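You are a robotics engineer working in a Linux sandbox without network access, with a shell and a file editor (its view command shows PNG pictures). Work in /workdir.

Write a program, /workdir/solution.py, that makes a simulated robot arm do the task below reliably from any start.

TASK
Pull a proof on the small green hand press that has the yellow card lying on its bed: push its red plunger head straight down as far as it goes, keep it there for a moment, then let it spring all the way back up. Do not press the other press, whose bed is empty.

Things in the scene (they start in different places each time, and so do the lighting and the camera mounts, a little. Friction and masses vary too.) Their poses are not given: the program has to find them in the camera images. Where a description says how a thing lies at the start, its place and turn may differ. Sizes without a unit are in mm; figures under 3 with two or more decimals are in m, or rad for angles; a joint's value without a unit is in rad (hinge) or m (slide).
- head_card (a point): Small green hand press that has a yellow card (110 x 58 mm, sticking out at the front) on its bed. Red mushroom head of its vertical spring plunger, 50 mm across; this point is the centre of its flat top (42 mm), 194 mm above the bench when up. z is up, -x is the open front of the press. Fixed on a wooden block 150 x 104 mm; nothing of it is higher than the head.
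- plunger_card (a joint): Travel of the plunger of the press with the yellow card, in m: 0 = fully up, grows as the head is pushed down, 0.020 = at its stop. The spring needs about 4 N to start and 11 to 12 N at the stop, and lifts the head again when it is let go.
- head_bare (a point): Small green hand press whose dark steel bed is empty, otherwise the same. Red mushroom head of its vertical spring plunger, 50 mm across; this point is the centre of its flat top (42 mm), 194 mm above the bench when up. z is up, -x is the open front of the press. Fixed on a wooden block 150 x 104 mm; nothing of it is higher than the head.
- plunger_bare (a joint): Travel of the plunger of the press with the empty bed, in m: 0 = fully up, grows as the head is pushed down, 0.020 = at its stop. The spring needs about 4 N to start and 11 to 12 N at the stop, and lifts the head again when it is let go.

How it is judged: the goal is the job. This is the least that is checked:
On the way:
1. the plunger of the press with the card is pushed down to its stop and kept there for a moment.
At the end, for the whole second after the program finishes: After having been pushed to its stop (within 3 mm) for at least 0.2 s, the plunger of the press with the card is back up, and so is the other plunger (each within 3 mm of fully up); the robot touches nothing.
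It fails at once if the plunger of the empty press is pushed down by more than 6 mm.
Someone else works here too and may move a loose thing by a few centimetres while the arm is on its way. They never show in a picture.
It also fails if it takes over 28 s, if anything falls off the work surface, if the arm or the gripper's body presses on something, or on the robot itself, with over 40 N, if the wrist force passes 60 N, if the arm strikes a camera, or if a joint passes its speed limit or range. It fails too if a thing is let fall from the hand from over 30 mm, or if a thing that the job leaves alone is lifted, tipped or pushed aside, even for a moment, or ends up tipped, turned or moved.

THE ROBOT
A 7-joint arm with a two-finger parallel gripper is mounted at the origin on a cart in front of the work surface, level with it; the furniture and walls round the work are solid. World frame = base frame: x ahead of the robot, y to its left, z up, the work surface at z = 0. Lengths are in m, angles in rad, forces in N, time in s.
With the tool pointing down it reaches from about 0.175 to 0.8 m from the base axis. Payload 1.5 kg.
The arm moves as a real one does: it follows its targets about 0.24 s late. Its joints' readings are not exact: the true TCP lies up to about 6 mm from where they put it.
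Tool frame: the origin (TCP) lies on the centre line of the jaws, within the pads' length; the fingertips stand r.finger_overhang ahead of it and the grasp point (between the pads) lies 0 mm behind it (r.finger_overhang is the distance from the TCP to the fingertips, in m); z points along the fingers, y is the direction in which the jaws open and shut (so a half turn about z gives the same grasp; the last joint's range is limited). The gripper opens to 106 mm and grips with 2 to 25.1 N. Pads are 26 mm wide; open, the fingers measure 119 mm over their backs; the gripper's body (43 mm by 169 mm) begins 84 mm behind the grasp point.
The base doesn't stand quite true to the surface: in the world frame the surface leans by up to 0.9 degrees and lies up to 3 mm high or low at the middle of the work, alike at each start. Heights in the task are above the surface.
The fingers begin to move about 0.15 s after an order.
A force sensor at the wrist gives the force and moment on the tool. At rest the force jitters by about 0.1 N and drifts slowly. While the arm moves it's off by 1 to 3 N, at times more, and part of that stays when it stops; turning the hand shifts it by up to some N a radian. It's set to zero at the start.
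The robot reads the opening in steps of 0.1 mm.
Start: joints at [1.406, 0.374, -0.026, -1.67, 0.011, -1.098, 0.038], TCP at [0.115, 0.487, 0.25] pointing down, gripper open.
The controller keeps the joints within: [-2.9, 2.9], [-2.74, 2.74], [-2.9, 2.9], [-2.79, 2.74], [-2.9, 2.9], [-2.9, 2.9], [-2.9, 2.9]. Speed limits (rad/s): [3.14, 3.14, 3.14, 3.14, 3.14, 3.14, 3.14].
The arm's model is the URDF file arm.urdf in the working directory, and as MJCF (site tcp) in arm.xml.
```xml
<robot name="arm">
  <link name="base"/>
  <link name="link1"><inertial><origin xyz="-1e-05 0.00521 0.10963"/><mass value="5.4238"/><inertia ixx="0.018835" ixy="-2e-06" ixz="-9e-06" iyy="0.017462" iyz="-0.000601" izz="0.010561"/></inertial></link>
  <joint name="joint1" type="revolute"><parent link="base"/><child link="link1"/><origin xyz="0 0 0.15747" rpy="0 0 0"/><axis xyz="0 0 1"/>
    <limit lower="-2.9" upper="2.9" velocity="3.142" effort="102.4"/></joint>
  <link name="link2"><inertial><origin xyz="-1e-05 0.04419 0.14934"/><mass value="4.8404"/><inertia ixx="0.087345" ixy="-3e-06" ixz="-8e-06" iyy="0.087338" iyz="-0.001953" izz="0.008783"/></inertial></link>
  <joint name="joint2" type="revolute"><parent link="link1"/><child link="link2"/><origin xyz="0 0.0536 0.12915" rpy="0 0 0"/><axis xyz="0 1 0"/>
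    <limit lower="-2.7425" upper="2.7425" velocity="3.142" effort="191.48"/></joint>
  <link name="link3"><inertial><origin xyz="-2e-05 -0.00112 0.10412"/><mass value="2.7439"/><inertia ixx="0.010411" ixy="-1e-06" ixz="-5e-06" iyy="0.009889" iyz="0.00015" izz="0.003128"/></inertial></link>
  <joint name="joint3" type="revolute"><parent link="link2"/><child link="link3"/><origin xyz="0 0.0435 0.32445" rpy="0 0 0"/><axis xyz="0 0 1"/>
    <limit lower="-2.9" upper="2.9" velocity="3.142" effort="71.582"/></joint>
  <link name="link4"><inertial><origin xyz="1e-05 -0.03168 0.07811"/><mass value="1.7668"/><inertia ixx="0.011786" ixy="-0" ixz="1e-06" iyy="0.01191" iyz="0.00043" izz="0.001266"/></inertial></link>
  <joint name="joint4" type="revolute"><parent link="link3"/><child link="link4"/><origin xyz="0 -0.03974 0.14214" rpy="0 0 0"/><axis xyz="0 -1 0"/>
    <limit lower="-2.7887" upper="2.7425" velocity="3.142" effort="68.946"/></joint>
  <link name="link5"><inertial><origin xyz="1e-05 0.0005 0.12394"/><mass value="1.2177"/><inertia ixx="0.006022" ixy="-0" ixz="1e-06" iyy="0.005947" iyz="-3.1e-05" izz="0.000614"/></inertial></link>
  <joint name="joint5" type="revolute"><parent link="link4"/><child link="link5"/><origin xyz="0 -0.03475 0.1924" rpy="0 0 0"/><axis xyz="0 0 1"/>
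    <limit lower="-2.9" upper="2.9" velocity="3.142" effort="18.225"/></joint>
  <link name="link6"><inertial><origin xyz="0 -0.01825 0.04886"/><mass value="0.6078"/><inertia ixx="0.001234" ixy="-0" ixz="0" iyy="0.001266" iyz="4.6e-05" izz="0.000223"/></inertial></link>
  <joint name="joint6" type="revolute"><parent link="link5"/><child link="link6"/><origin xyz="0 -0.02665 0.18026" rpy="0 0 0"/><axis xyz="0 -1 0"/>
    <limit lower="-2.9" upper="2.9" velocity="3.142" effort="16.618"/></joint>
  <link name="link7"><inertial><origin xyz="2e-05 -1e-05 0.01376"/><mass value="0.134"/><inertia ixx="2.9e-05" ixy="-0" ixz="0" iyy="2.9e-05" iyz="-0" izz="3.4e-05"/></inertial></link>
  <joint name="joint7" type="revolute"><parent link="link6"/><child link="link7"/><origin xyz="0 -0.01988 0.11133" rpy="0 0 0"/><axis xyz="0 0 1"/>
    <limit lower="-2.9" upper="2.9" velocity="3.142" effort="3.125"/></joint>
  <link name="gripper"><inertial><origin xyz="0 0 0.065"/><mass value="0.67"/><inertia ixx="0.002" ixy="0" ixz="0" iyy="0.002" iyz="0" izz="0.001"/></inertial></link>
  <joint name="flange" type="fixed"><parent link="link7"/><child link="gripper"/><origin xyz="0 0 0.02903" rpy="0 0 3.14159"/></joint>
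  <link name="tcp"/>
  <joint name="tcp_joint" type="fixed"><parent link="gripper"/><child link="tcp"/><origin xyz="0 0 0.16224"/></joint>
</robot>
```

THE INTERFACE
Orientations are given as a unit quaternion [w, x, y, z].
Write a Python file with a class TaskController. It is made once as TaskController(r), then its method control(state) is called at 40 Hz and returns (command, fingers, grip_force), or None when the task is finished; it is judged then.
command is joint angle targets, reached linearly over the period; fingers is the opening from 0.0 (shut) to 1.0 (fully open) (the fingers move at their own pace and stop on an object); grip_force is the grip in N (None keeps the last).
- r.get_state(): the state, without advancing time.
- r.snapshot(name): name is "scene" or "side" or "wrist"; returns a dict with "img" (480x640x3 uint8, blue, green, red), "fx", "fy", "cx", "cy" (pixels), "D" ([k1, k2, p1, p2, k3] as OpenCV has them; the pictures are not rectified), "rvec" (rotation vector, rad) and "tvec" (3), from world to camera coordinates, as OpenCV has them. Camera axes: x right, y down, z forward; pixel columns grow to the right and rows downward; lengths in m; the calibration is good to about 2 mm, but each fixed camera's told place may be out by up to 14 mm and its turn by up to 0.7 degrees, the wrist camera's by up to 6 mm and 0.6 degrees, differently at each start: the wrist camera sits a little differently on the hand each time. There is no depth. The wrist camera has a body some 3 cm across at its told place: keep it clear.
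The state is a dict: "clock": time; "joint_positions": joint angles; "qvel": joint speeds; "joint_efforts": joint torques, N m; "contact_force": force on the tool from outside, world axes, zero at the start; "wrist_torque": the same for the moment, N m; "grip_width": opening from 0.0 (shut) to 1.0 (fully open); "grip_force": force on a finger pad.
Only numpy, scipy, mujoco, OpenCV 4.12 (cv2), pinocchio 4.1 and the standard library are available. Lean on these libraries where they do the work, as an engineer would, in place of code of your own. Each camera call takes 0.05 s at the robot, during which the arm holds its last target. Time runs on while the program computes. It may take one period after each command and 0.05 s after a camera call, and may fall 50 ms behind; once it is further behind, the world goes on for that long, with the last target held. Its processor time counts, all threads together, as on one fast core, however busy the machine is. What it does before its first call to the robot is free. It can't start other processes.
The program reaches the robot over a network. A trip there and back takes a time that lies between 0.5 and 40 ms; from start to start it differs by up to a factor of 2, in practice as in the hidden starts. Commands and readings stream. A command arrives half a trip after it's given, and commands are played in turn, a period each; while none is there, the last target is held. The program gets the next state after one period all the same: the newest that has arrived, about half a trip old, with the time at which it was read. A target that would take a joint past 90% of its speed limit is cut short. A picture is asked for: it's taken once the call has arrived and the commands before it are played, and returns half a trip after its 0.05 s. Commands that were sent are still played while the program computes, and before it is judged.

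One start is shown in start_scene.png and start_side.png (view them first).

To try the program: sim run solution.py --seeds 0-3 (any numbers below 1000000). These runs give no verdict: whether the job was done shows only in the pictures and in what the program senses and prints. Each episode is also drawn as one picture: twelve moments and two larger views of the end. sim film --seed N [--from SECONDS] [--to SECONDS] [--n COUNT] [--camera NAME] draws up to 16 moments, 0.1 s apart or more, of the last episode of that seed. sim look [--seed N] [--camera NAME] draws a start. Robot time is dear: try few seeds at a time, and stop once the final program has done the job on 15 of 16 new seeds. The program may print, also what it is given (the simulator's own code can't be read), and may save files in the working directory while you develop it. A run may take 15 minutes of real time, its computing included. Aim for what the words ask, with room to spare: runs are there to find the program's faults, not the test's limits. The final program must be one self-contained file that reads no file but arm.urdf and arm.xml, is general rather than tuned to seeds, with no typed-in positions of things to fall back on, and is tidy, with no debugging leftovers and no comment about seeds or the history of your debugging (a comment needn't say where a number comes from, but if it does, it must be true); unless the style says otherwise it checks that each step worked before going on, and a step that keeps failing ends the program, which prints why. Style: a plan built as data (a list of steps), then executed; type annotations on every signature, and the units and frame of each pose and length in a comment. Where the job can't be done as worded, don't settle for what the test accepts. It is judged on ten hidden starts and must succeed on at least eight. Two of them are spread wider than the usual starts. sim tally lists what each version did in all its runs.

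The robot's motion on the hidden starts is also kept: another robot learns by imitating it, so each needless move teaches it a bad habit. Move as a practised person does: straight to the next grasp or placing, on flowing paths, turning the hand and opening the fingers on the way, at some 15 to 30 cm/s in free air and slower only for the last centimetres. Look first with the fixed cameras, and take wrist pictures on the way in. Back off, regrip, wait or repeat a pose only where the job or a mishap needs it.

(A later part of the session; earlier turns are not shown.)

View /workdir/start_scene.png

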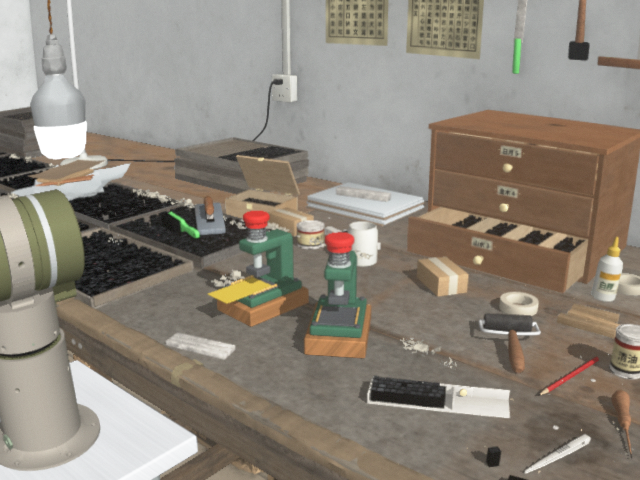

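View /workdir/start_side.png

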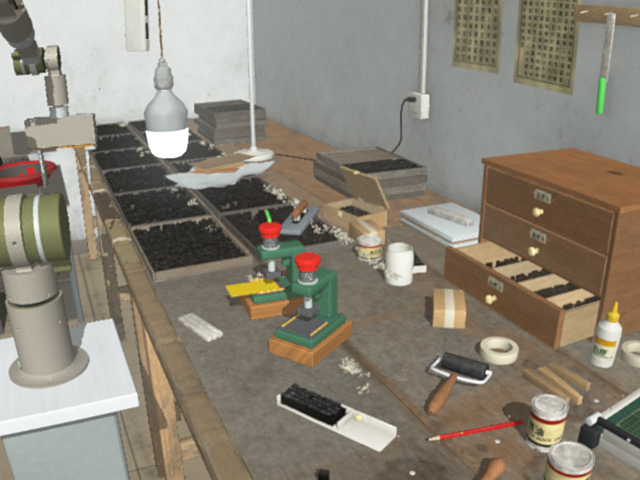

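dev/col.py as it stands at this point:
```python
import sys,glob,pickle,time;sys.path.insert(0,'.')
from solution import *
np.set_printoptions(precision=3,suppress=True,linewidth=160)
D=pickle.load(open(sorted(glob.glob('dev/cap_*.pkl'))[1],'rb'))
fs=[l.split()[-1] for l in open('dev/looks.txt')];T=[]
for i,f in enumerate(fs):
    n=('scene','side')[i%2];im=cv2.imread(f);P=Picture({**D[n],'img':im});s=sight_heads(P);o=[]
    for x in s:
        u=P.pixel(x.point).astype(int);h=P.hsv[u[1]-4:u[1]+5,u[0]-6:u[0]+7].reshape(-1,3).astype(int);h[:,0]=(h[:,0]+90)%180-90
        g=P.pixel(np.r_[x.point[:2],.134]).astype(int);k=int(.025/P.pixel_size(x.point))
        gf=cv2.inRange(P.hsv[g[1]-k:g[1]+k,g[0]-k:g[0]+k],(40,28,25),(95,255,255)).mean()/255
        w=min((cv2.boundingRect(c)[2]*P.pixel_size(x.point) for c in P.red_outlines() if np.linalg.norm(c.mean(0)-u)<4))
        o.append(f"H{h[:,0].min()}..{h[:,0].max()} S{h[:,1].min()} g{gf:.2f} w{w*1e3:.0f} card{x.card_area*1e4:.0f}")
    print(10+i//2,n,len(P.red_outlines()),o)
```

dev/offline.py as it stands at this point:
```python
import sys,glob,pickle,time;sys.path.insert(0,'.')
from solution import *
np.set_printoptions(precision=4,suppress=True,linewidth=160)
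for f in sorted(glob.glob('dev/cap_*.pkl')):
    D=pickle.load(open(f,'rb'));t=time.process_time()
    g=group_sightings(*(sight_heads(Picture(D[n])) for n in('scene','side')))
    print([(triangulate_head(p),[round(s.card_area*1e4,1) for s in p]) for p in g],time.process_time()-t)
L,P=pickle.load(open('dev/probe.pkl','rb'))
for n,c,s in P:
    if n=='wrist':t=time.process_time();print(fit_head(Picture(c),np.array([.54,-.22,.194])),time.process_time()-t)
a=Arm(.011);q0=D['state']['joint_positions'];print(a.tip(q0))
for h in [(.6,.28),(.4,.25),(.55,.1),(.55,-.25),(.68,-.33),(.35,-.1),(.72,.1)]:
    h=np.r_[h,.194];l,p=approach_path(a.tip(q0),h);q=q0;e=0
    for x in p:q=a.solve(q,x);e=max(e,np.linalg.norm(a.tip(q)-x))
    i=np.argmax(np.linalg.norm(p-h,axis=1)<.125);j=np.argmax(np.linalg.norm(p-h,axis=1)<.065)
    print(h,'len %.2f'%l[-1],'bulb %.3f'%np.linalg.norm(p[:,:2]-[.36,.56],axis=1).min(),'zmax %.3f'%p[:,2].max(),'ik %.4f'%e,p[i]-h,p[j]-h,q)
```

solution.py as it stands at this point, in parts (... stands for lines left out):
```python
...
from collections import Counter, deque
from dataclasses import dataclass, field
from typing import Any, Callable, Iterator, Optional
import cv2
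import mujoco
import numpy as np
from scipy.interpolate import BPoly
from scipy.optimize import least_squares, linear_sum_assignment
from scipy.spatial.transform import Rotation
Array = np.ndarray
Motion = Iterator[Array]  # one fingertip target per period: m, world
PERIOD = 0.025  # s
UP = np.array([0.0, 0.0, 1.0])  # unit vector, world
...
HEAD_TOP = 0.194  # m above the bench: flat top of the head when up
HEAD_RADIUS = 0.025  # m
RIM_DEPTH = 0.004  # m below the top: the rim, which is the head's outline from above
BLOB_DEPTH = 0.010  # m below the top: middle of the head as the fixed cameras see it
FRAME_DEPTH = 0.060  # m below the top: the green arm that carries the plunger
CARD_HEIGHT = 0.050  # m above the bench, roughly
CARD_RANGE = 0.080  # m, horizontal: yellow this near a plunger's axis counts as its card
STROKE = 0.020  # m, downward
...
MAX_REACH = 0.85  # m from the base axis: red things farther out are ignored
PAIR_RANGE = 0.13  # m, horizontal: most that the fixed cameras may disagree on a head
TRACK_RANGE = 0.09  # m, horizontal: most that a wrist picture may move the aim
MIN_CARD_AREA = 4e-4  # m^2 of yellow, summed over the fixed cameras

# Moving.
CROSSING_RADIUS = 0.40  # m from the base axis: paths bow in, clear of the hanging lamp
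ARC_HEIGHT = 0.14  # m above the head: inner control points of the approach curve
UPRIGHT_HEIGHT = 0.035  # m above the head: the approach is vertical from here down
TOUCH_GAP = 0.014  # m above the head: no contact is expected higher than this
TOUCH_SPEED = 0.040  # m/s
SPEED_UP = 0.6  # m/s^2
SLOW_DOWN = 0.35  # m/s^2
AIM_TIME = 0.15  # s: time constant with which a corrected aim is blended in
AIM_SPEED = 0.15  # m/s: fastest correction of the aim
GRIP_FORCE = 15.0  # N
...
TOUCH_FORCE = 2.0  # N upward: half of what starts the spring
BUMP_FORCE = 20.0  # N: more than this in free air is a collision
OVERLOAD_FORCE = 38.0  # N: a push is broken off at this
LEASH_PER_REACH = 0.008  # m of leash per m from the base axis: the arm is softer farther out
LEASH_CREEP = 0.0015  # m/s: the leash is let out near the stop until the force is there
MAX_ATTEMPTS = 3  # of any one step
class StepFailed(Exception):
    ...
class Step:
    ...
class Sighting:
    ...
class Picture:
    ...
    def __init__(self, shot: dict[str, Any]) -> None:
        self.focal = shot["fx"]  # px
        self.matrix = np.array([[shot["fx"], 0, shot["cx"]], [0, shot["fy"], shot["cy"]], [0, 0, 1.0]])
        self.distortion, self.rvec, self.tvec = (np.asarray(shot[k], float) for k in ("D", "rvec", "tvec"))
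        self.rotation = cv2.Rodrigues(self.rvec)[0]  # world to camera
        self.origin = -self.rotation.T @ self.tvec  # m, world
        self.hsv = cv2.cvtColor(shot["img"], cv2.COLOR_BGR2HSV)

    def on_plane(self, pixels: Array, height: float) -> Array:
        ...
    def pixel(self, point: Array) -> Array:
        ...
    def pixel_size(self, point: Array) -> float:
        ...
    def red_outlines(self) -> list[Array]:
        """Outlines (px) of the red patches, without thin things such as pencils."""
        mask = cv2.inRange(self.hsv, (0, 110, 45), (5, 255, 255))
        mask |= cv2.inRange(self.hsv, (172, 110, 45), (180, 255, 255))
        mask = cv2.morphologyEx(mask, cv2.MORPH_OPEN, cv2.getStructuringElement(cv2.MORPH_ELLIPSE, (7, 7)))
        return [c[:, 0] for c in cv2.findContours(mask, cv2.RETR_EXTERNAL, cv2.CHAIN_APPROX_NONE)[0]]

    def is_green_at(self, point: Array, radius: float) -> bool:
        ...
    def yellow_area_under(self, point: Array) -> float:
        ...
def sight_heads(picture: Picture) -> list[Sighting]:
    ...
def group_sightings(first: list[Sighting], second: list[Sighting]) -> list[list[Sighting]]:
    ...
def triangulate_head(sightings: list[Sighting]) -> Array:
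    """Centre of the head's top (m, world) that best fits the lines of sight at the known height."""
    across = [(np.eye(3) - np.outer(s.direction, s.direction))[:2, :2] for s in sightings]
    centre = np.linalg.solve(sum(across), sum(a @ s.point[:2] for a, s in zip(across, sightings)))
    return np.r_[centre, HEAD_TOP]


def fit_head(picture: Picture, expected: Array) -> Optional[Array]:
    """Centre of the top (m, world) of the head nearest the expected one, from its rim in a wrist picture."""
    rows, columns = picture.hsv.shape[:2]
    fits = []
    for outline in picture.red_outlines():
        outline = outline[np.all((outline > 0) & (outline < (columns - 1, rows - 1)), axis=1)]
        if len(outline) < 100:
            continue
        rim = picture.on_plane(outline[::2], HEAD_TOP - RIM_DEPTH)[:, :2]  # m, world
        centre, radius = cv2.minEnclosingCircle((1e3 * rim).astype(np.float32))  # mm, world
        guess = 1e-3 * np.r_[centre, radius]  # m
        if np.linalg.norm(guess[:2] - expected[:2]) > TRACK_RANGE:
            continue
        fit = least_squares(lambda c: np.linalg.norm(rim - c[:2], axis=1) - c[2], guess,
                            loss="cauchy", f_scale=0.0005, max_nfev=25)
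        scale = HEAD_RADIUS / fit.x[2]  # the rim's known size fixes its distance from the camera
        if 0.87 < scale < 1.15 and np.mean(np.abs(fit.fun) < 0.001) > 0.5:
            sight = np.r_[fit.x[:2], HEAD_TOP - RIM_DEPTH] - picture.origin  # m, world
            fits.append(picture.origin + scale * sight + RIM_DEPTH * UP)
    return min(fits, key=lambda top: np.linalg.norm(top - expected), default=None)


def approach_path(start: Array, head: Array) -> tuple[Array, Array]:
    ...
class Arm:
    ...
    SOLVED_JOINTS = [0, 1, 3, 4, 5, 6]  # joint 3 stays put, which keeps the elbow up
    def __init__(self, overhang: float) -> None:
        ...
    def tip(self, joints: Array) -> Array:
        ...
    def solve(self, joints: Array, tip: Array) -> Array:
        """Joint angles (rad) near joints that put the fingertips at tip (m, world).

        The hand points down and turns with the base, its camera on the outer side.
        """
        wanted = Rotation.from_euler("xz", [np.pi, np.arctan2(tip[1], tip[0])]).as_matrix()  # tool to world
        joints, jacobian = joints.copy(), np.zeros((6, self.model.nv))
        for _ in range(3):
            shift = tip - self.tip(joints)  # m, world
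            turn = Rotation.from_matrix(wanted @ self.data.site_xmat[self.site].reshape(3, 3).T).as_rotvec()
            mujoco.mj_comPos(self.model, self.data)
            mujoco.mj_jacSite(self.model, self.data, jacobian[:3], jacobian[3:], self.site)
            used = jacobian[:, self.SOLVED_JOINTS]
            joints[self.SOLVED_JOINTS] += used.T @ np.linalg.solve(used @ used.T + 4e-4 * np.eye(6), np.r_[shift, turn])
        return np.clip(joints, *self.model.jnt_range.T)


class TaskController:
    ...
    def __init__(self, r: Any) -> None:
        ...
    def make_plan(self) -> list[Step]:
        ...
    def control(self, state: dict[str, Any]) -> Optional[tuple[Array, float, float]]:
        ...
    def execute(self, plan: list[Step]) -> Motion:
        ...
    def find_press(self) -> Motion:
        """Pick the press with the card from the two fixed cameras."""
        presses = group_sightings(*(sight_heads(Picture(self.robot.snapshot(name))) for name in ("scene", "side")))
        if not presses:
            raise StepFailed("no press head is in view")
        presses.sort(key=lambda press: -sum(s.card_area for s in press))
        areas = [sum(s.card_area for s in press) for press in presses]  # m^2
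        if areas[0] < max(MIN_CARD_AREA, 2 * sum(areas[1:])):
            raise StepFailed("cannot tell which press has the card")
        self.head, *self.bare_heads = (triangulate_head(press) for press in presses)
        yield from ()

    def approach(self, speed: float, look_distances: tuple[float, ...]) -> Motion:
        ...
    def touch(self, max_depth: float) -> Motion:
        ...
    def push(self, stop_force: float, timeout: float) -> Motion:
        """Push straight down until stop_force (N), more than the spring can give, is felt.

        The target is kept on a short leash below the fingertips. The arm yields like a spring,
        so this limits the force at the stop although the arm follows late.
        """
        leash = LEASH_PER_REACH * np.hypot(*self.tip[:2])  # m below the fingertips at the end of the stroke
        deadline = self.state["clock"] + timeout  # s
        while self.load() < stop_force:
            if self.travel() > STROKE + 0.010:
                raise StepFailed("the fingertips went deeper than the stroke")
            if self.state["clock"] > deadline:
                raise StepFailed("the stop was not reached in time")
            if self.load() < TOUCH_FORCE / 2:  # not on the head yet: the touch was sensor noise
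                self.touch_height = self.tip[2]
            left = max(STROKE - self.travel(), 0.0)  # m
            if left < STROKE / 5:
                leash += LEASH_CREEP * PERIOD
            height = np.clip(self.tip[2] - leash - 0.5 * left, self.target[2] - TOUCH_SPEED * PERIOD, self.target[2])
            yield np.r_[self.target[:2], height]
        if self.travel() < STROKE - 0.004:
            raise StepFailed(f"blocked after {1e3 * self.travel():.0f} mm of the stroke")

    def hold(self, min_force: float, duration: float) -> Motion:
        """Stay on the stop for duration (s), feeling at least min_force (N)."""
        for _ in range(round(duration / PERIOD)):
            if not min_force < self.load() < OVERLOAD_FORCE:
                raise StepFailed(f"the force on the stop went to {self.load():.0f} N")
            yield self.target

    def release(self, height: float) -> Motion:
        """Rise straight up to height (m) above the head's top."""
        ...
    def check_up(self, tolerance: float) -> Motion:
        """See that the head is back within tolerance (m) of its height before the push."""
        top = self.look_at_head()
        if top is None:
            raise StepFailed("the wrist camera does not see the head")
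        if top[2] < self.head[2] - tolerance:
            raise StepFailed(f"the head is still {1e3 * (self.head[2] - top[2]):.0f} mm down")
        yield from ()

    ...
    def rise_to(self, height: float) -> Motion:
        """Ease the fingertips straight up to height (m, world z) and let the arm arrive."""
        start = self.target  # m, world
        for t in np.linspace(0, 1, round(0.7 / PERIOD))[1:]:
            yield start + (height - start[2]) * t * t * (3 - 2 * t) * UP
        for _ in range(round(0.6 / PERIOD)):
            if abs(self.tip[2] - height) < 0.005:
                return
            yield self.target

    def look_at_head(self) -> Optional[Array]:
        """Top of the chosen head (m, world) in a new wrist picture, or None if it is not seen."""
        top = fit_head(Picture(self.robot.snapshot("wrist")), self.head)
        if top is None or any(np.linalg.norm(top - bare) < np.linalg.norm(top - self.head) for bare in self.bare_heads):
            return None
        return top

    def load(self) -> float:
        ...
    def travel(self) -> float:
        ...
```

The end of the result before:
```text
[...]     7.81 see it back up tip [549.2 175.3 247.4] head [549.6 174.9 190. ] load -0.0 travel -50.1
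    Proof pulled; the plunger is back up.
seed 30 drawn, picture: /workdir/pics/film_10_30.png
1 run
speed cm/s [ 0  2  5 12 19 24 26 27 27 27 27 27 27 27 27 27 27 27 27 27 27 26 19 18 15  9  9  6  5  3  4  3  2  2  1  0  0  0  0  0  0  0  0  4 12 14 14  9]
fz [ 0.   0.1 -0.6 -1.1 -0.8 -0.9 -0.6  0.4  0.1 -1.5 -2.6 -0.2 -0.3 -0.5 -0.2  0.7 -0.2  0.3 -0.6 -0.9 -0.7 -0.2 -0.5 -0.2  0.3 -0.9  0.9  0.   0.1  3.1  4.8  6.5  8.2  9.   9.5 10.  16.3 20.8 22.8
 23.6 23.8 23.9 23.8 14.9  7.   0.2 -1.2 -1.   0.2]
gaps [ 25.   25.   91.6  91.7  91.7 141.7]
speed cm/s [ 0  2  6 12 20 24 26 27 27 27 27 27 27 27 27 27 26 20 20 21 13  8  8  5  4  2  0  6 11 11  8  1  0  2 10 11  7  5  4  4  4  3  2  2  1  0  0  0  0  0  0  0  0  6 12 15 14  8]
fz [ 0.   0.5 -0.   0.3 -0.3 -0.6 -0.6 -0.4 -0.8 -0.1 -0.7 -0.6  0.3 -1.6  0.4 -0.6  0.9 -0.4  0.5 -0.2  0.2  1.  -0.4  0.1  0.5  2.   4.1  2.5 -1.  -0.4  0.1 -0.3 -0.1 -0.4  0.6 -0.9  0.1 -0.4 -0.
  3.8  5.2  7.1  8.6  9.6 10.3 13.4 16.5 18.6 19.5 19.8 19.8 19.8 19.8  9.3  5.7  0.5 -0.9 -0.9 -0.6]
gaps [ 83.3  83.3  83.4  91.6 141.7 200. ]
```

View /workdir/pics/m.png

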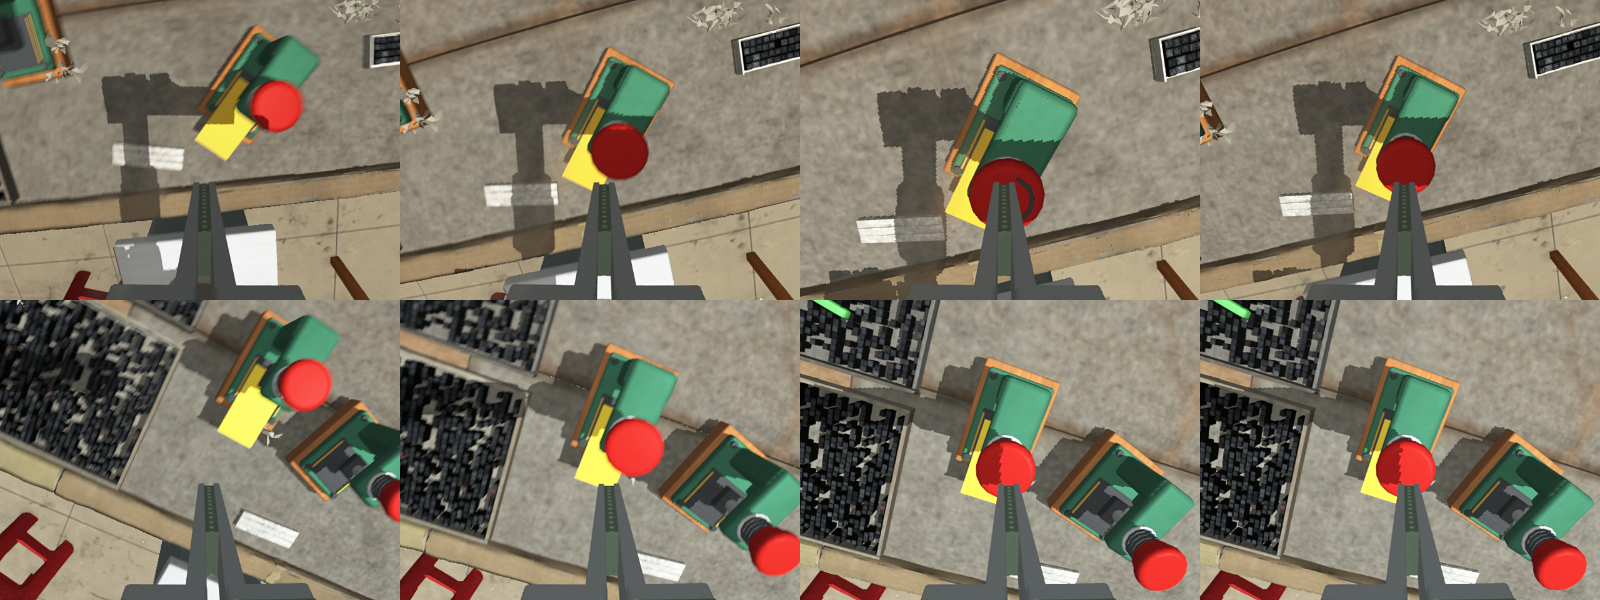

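```bash
cd /workdir; python3 - <<'E'
s=open('solution.py').read()
def rep(a,b):
    global s
    assert a in s,a
    s=s.replace(a,b)
rep("TOUCH_GAP = 0.014","TOUCH_GAP = 0.016")
rep("""        fit = least_squares(lambda c: np.linalg.norm(rim - c[:2], axis=1) - c[2], guess,
                            loss="cauchy", f_scale=0.0005, max_nfev=25)
""","""        fit = least_squares(off_circle, guess, args=(rim,), loss="cauchy", f_scale=0.0005, max_nfev=25)
""")
rep("def fit_head(",'''def off_circle(circle: Array, points: Array) -> Array:
    """Distances (m) of points (x, y: m, world) from a circle (x, y, radius: m, world)."""
    return np.linalg.norm(points - circle[:2], axis=1) - circle[2]


def fit_head(''')
rep("    return min(fits, key=lambda top: np.linalg.norm(top - expected), default=None)",
    "    return fits[np.argmin(np.linalg.norm(np.array(fits) - expected, axis=1))] if fits else None")
rep("""        presses.sort(key=lambda press: -sum(s.card_area for s in press))
""","")
rep("""        if areas[0] < max(MIN_CARD_AREA, 2 * sum(areas[1:])):""","""        if max(areas) < max(MIN_CARD_AREA, 2 / 3 * sum(areas)):""")
rep("""        self.head, *self.bare_heads = (triangulate_head(press) for press in presses)
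""","""        heads = [triangulate_head(press) for press in presses]  # m, world
        self.head, self.bare_heads = heads.pop(int(np.argmax(areas))), heads
""")
rep("yield from ()","yield from ()  # this step needs no motion")
rep("""            yield self.target

    def release""","""            yield self.target
        print(f"Held on the stop, {1e3 * self.travel():.0f} mm down, with {self.load():.0f} N.")

    def release""")
rep("""            joints[self.SOLVED_JOINTS] += used.T @ np.linalg.solve(used @ used.T + 4e-4 * np.eye(6), np.r_[shift, turn])
""","""            damped = used @ used.T + 4e-4 * np.eye(6)
            joints[self.SOLVED_JOINTS] += used.T @ np.linalg.solve(damped, np.r_[shift, turn])
""")
rep("""            height = np.clip(self.tip[2] - leash - 0.5 * left, self.target[2] - TOUCH_SPEED * PERIOD, self.target[2])
            yield np.r_[self.target[:2], height]
""","""            slack = self.target[2] - (self.tip[2] - leash - left / 2)  # m that the target may still drop
            yield self.target - np.clip(slack, 0, TOUCH_SPEED * PERIOD) * UP
""")
rep("left = max(STROKE - self.travel(), 0.0)  # m","left = max(STROKE - self.travel(), 0.0)  # m of stroke to go")
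rep("""        if top is None or any(np.linalg.norm(top - bare) < np.linalg.norm(top - self.head) for bare in self.bare_heads):
            return None
        return top
""","""        if top is None:
            return None
        nearest = np.argmin(np.linalg.norm(np.array([self.head, *self.bare_heads]) - top, axis=1))
        return top if nearest == 0 else None
""")
open('solution.py','w').write(s)
E
awk 'length>120' solution.py; sim run solution.py --seeds 100-107
```

```text
seed 100: ran (7.51 s)
  peaks (forces smoothed over 0.04 s; joint_speed as a share of its limit): {'wrist_N': 18.94, 'joint_speed': 0.2}
  printed:
    Held on the stop, 20 mm down, with 18 N.
    Proof pulled; the plunger is back up.
seed 101: ran (7.94 s)
  peaks (forces smoothed over 0.04 s; joint_speed as a share of its limit): {'wrist_N': 24.5, 'joint_speed': 0.28}
  printed:
    Held on the stop, 20 mm down, with 23 N.
    Proof pulled; the plunger is back up.
seed 102: ran (6.98 s)
  peaks (forces smoothed over 0.04 s; joint_speed as a share of its limit): {'wrist_N': 22.69, 'joint_speed': 0.2}
  printed:
    Held on the stop, 21 mm down, with 22 N.
    Proof pulled; the plunger is back up.
seed 103: ran (8.32 s)
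  peaks (forces smoothed over 0.04 s; joint_speed as a share of its limit): {'wrist_N': 20.96, 'joint_speed': 0.27}
  printed:
    Held on the stop, 20 mm down, with 20 N.
    Proof pulled; the plunger is back up.
seed 104: ran (9.53 s)
  peaks (forces smoothed over 0.04 s; joint_speed as a share of its limit): {'wrist_N': 21.43, 'joint_speed': 0.2}
  printed:
    Held on the stop, 20 mm down, with 20 N.
    'see it back up' failed: the head is still 4 mm down
    'see it back up' failed: the head is still 4 mm down
    'see it back up' failed: the head is still 6 mm down
    Giving up: 'see it back up' failed 3 times.
seed 105: ran (7.47 s)
  peaks (forces smoothed over 0.04 s; joint_speed as a share of its limit): {'wrist_N': 22.6, 'joint_speed': 0.2}
  printed:
    Held on the stop, 21 mm down, with 22 N.
    Proof pulled; the plunger is back up.
seed 106: ran (8.34 s)
  peaks (forces smoothed over 0.04 s; joint_speed as a share of its limit): {'wrist_N': 18.72, 'joint_speed': 0.22}
  printed:
    Held on the stop, 20 mm down, with 18 N.
    Proof pulled; the plunger is back up.
seed 107: ran (7.15 s)
  peaks (forces smoothed over 0.04 s; joint_speed as a share of its limit): {'wrist_N': 21.63, 'joint_speed': 0.2}
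  printed:
    Held on the stop, 20 mm down, with 21 N.
    Proof pulled; the plunger is back up.
seed 100 drawn, picture: /workdir/pics/film_18_100.png
seed 101 drawn, picture: /workdir/pics/film_18_101.png
seed 102 drawn, picture: /workdir/pics/film_18_102.png
seed 103 drawn, picture: /workdir/pics/film_18_103.png
seed 104 drawn, picture: /workdir/pics/film_18_104.png
seed 105 drawn, picture: /workdir/pics/film_18_105.png
seed 106 drawn, picture: /workdir/pics/film_18_106.png
seed 107 drawn, picture: /workdir/pics/film_18_107.png
8 run
```

```bash
cd /workdir; cat solution.py dev/tail.py > dev/dbg.py; sim run dev/dbg.py --seeds 104; python3 - <<'E'
import sys,glob,pickle;sys.path.insert(0,'.')
from solution import *
L,P=pickle.load(open(sorted(glob.glob('dev/run_*.pkl'))[-1],'rb'));L=np.array(L)
T=[]
for c in P[:6]:
    p=Picture(c);im=c['img'].copy()
    for o in p.red_outlines(): im[o[:,1],o[:,0]]=(255,255,0)
    T.append(cv2.resize(im[120:360,220:440],None,fx=2.5,fy=2.5))
    print(p.hsv[250,280:380:4].T)
while len(T)<6:T.append(T[0]*0)
cv2.imwrite('pics/m.png',np.vstack([np.hstack(T[:3]),np.hstack(T[3:])]))
np.set_printoptions(precision=1,suppress=True)
print(np.c_[L[:,0],L[:,6]*1e3,L[:,9]][130:260:3])
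E
```

View /workdir/pics/m.png

View /workdir/pics/film_18_104.png

```text
seed 104: ran (9.6 s)
  peaks (forces smoothed over 0.04 s; joint_speed as a share of its limit): {'wrist_N': 21.43, 'joint_speed': 0.2}
  printed:
    0.00 find the press tip [113.  483.3 232.6] head [534.  118.2 194. ] load 0.0 travel -232.6
       look 2.42 [15.1 14.2 -3. ]
       look 2.82 [-1.   1.4  1.9]
    3.06 approach the head tip [546.1 131.1 225.4] head [548.1 133.8 192.9] load -0.8 travel -225.4
    3.66 touch the head tip [548.2 133.7 195.3] head [548.1 133.8 192.9] load 3.5 travel 1.2
    4.48 push to the stop tip [548.1 133.8 176.8] head [548.1 133.8 192.9] load 16.3 travel 19.7
    Held on the stop, 20 mm down, with 20 N.
    5.08 keep it down tip [548.1 133.8 176.8] head [548.1 133.8 192.9] load 20.5 travel 19.7
    6.07 let it up tip [547.7 134.  246.7] head [548.1 133.8 192.9] load 0.1 travel -50.2
       look 6.07 [-1.7 -1.  -9.7]
    'see it back up' failed: the head is still 10 mm down
       look 6.81 [-0.7 -0.5 -5.1]
    'see it back up' failed: the head is still 5 mm down
       look 7.55 [-0.9 -0.5 -5.4]
    'see it back up' failed: the head is still 5 mm down
    Giving up: 'see it back up' failed 3 times.
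seed 104 drawn, picture: /workdir/pics/film_19_104.png
1 run
[[ 21  19  21  21  23  23  20  22  23  21  23  23  20  19  18  23  21  23
   20  22  22  24  23  21  23]
 [ 37  36  35  40  37  37  38  39  36  37  37  38  36  43  42  43  40  43
   44  42  40  37  43  40  39]
 [144 155 153 153 144 146 148 145 141 145 144 148 142 143 146 149 147 143
  134 140 148 146 138 146 143]]
[[ 24  19   2   2   2   2   2   3   3   2   2   2   2   2   2   1   1   1
    1   1   1   1   1   1  12]
 [187 194 208 206 201 203 201 205 206 201 202 199 199 201 202 201 197 198
  199 199 198 195 203 202  72]
 [166 158 208 229 235 235 235 235 235 235 236 236 236 235 235 234 237 236
  235 235 237 235 230 220 145]]
[[ 24  24  24  24  57  55  56  60  60  61  56  58  40  24  18  62  61  61
   63  70  72  71  72  71  71]
 [185 185 185 185  81  78  78  73  74  75  46  35  16  13  13  41  75  76
   83 107 109 109 112 111 113]
 [163 161 161 156  69  72  75  80  79  82  84  88  93  97  97  87  78  81
   80 126 155 157 152 151 151]]
[[ 24  26   8   3   2   2   2   2   2   2   2   1   2   2   1   1   2   1
    1   1   1   1   1   1   2]
 [192 163 175 207 205 204 200 201 202 201 200 198 197 199 196 199 198 198
  195 194 195 196 201 201 197]
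 [165 125 102 192 224 232 238 236 235 237 237 237 238 237 238 236 237 236
  237 238 237 236 230 213 157]]
[[ 24  27   3   2   2   2   2   2   2   2   2   1   2   2   2   2   1   1
    1   1   1   2   1   1   5]
 [185 143 205 210 208 203 199 199 199 202 196 196 201 199 198 196 195 196
  193 195 191 201 202 201 114]
 [171 107 143 203 227 234 237 237 237 236 238 238 236 238 237 238 237 237
  238 237 238 235 228 212 148]]
[[ 24  29   3   3   2   2   2   2   2   2   2   2   2   2   2   2   1   1
    1   1   1   1   1   1   7]
 [186 137 206 208 207 200 198 199 200 198 201 196 198 200 198 195 194 195
  196 196 195 198 198 202  96]
 [169  95 145 206 227 236 237 237 237 237 237 238 238 238 237 238 238 238
  236 237 237 234 230 208 141]]
[[  3.5 200.5  -0.4]
 [  3.6 197.4  -1.1]
 [  3.7 195.3   4.4]
 [  3.7 192.5   5. ]
 [  3.8 189.3   6. ]
 [  3.9 186.5   7.8]
 [  4.  183.9   7.9]
 [  4.  181.9   8.3]
 [  4.1 180.2   9.2]
 [  4.2 178.8   9.8]
 [  4.3 177.7  10.5]
 [  4.3 176.9  14.6]
 [  4.4 176.9  14.8]
 [  4.5 176.8  17.2]
 [  4.6 176.8  18.7]
 [  4.6 176.8  19.7]
 [  4.7 176.8  20.1]
 [  4.8 176.8  20.5]
 [  4.9 176.8  20.5]
 [  4.9 176.8  20.6]
 [  5.  176.8  20.7]
 [  5.1 176.8  20.7]
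 [  5.2 176.8  20.7]
 [  5.3 176.8  20.7]
 [  5.4 176.8  18.2]
 [  5.4 177.3   8.3]
 [  5.5 183.    5.3]
 [  5.6 191.7   2.8]
 [  5.7 201.5  -0.3]
 [  5.7 212.4  -1. ]
 [  5.8 224.3   0.1]
 [  5.9 234.1   0.5]
 [  6.  241.4  -0.5]
 [  6.  245.8  -0. ]
 [  6.2 249.1  -0.2]
 [  6.3 250.   -0.1]
 [  6.3 250.5  -0.3]
 [  6.4 250.9   0.1]
 [  6.5 251.1   0.1]
 [  6.6 251.2   0.2]
 [  6.6 251.3   0.2]
 [  6.7 251.4   0.1]
 [  6.8 251.4   0. ]
 [  6.9 251.5   0.1]]
```

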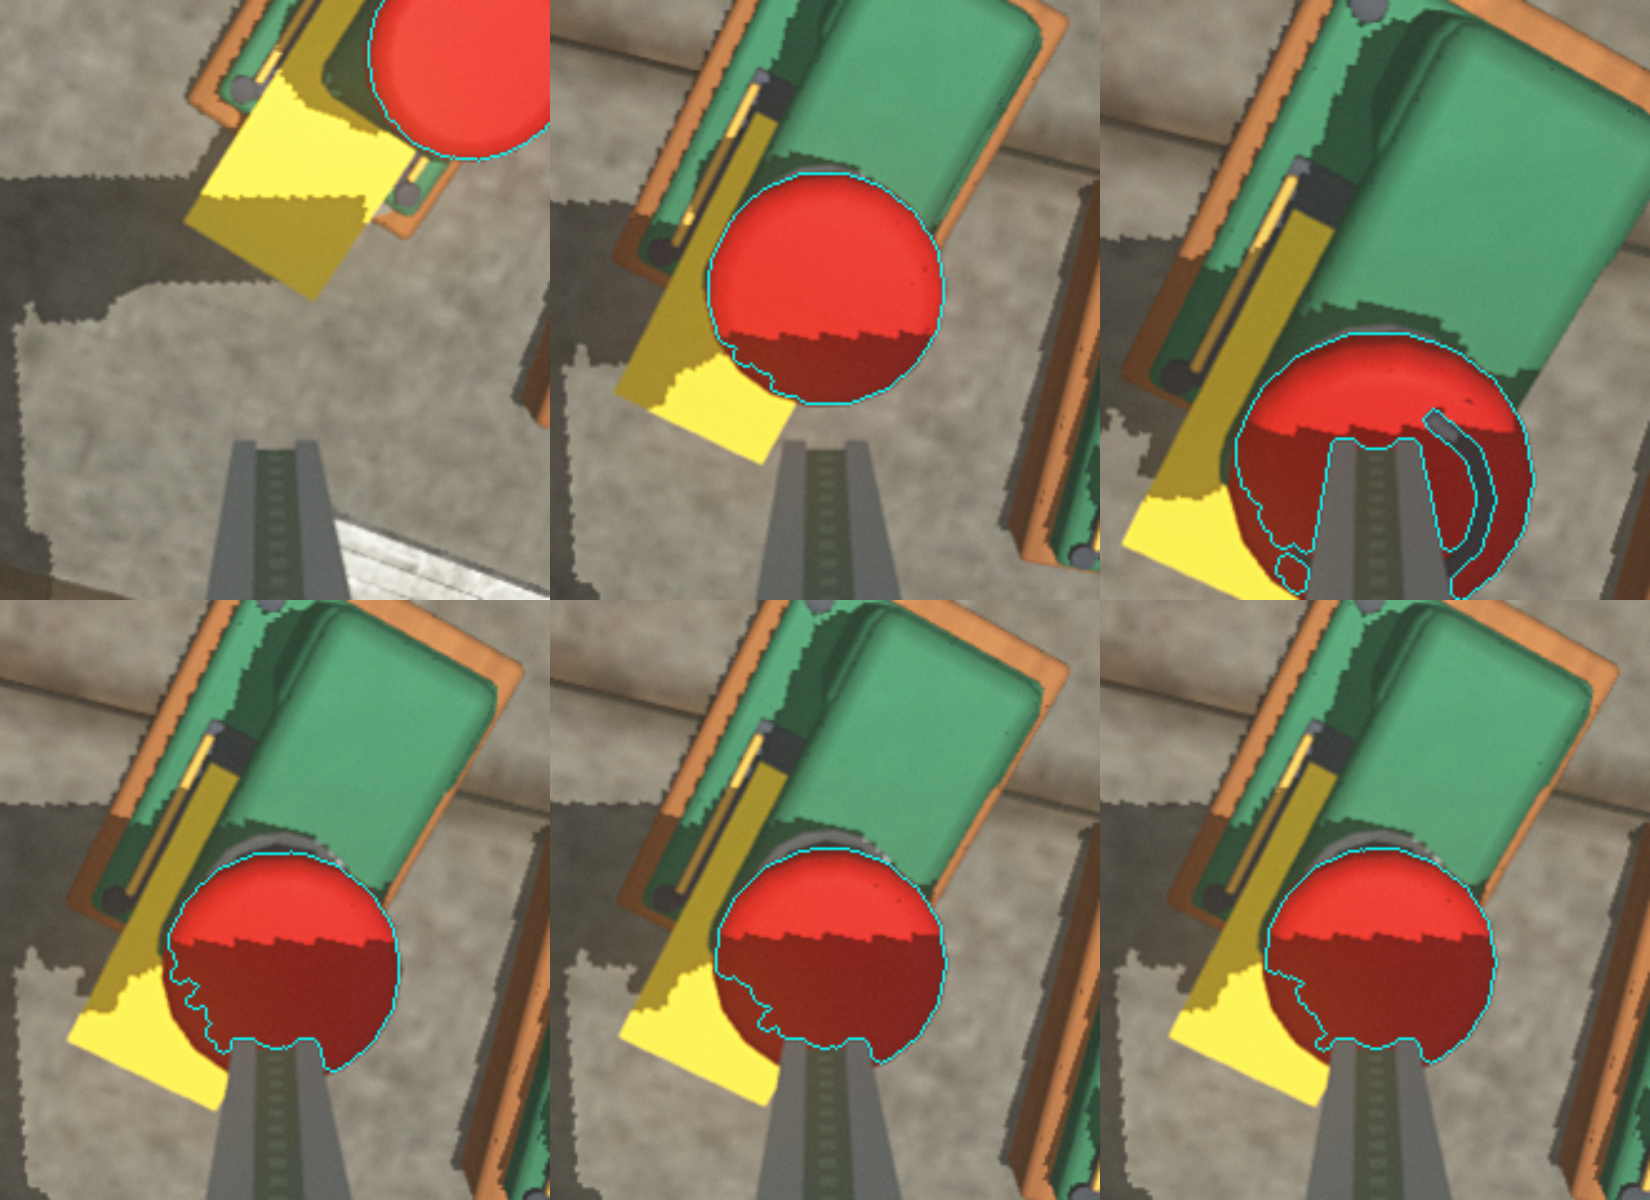

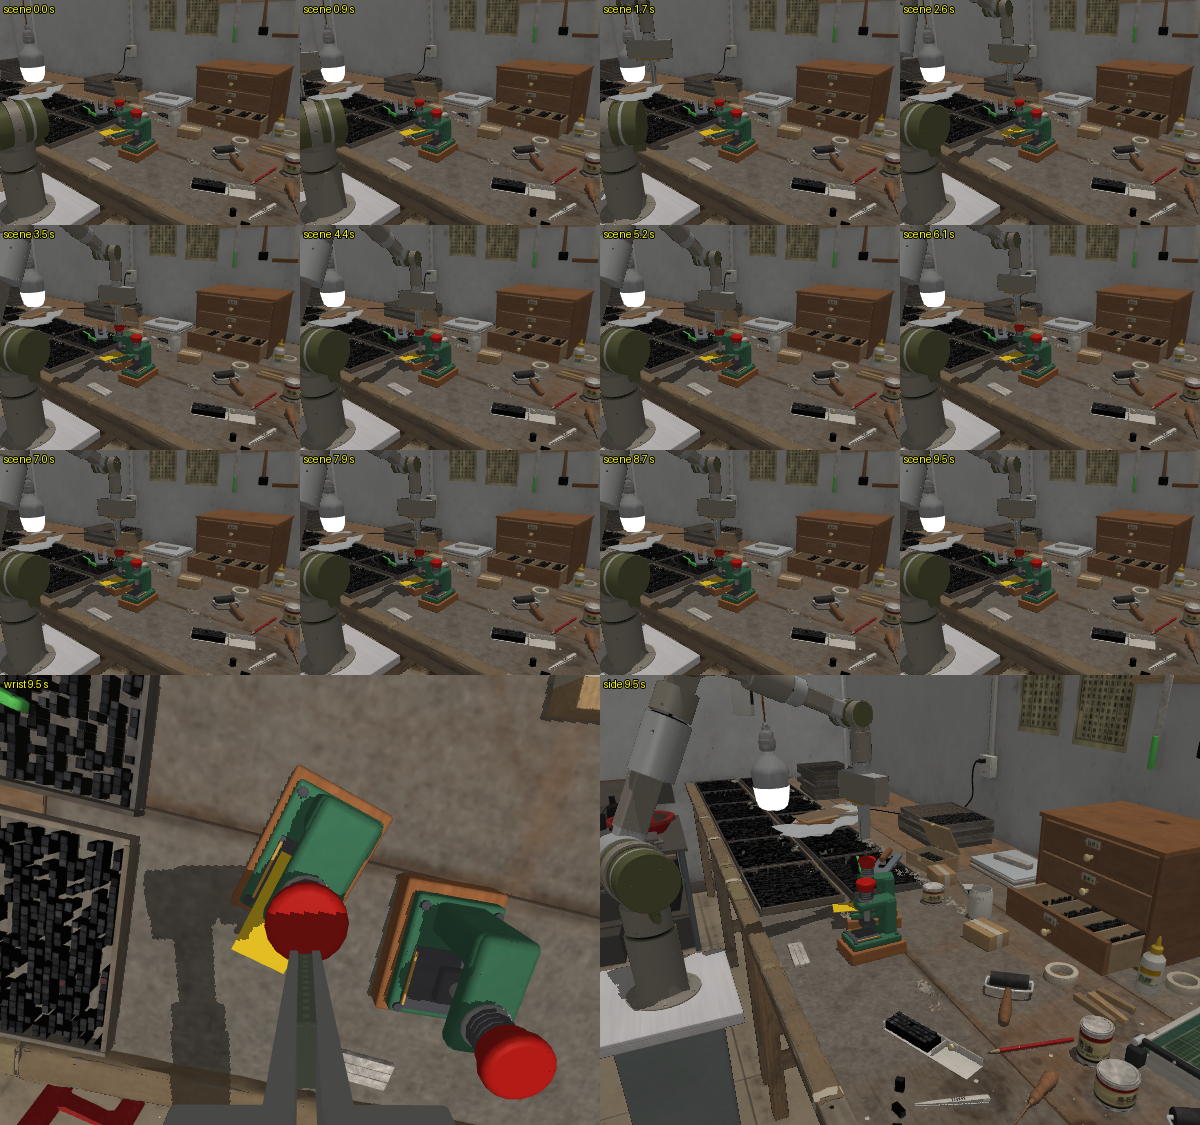

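```bash
cd /workdir; cp solution.py dev/old.py; python3 - <<'E'
s=open('solution.py').read()
def rep(a,b):
    global s
    assert a in s,a
    s=s.replace(a,b)
rep("""        self.hsv = cv2.cvtColor(shot["img"], cv2.COLOR_BGR2HSV)
""","""        self.bgr = shot["img"]
        self.hsv = cv2.cvtColor(self.bgr, cv2.COLOR_BGR2HSV)
""")
rep("""(180, 255, 255))
        mask = cv2.morph""","""(180, 255, 255))
        # Shaded red beside the bright card drifts towards orange, but stays far redder than wood.
        blue, green, red = cv2.split(self.bgr)
        mask[(red > 45) & (cv2.max(blue, green) < cv2.convertScaleAbs(red, alpha=0.45))] = 255
        mask = cv2.morph""")
rep("""        rim = picture.on_plane(outline[::2], HEAD_TOP - RIM_DEPTH)[:, :2]  # m, world
""","""        hull = cv2.convexHull(outline)  # px; points well inside it belong to a notch, such as the fingers cut
        convex = [p for p in outline[::2].tolist() if cv2.pointPolygonTest(hull, p, True) < 1.0]
        if len(convex) < 40:
            continue
        rim = picture.on_plane(np.array(convex), HEAD_TOP - RIM_DEPTH)[:, :2]  # m, world
""")
open('solution.py','w').write(s)
E
python3 - <<'E'
import sys,glob,pickle,time;sys.path[:0]=['.','dev']
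import solution as S, old as O, numpy as np, cv2
np.set_printoptions(precision=1,suppress=True,linewidth=200)
T=[]
for f in sorted(glob.glob('dev/run_*.pkl')):
    L,P=pickle.load(open(f,'rb'));e=np.r_[L[-1][1:3],.194]
    for M in (O,S):
        t=time.process_time();r=[M.fit_head(M.Picture(c),e) for c in P]
        print(M.__name__[:3],*[None if x is None else (x-e)*1e3 for x in r],round((time.process_time()-t)/len(P)*1e3))
    c=P[-1];im=c['img'].copy()
    for o in S.Picture(c).red_outlines(): im[o[:,1],o[:,0]]=(255,255,0)
    T.append(cv2.resize(im[100:340,200:440],None,fx=2,fy=2))
cv2.imwrite('pics/m.png',np.vstack([np.hstack(T[:3]),np.hstack(T[3:6])]))
E
python3 dev/col.py | awk '{print}' | grep -o " w[0-9]*" | sort | uniq -c; python3 dev/offline.py | head -4
```

View /workdir/pics/m.png

```text
old [-0.2 -0.8 -2.7] [0.  0.  0.3] [  1.3  -0.2 -17.8] [ 0.2 -0.   0.4] 9
sol [-0.2 -0.6 -2.2] [0.1 0.1 0.7] [  1.6  -0.4 -17. ] [ 0.4 -0.1  1.4] 9
old [ 1.  -0.8 -6. ] [-0.   0.  -5.9] None [-0.1  0.3 -6.8] 7
sol [ 1.  -0.8 -6. ] [ 0.1  0.1 -5.3] None [ 0.1  0.3 -5.9] 8
old [ 2.  -2.  -3.6] [-0.   0.  -2.7] None [-0.9  0.4 -3.8] 8
sol [ 2.  -1.9 -3.2] [ 0.1  0.1 -2.3] None [-0.7  0.5 -2.3] 8
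old [ 1.1 -2.   1. ] [-0.   0.  -4.8] None [-0.   1.3 -2.1] 7
sol [ 1.1 -1.8  1.5] [-0.   0.  -4.9] [  0.8   1.4 -19.2] [ 0.2  1.2 -1.1] 8
old [ 2.9 -0.5 -0.2] [ 1.3 -0.9 -2.8] [-0.1  0.1 -4.1] [ 0.  0. -4.] None [-0.1  0.  -4.2] 7
sol [ 2.9 -0.3  0.1] [ 1.4 -0.7 -2.4] [ 0.1  0.2 -3.3] [ 0.1  0.1 -3.1] None [-0.1  0.  -3.6] 8
old [ 1.  -1.4 -3. ] [ 0.   0.  -1.1] None [ -1.7  -1.  -10.8] [-0.7 -0.5 -6.3] [-0.9 -0.5 -6.5] 8
sol [ 0.8 -1.  -2. ] [ 0.1  0.1 -0.5] [  0.8   0.9 -18.4] [ 0.2  0.1 -0.7] [ 0.2  0.  -0.7] [ 0.2  0.  -0.8] 9
      1  w42
      4  w43
      3  w44
      8  w45
     18  w46
     19  w47
     16  w48
     14  w49
      7  w50
      5  w51
      1  w52
[(array([ 0.5886, -0.2497,  0.194 ]), [64.0, 59.9]), (array([0.4745, 0.1074, 0.194 ]), [0.0, 0.1])] 0.01709711600000019
[(array([ 0.5478, -0.2221,  0.194 ]), [64.4, 62.8]), (array([0.552 , 0.1839, 0.194 ]), [0.0, 0.0])] 0.012688334999999995
[(array([ 0.499 , -0.1982,  0.194 ]), [0.0, 1.9]), (array([0.5773, 0.1067, 0.194 ]), [57.2, 58.2])] 0.014764062999999883
[(array([ 0.662 , -0.1838,  0.194 ]), [0.7, 0.1]), (array([0.5805, 0.068 , 0.194 ]), [56.3, 51.4])] 0.011713239999999958
```

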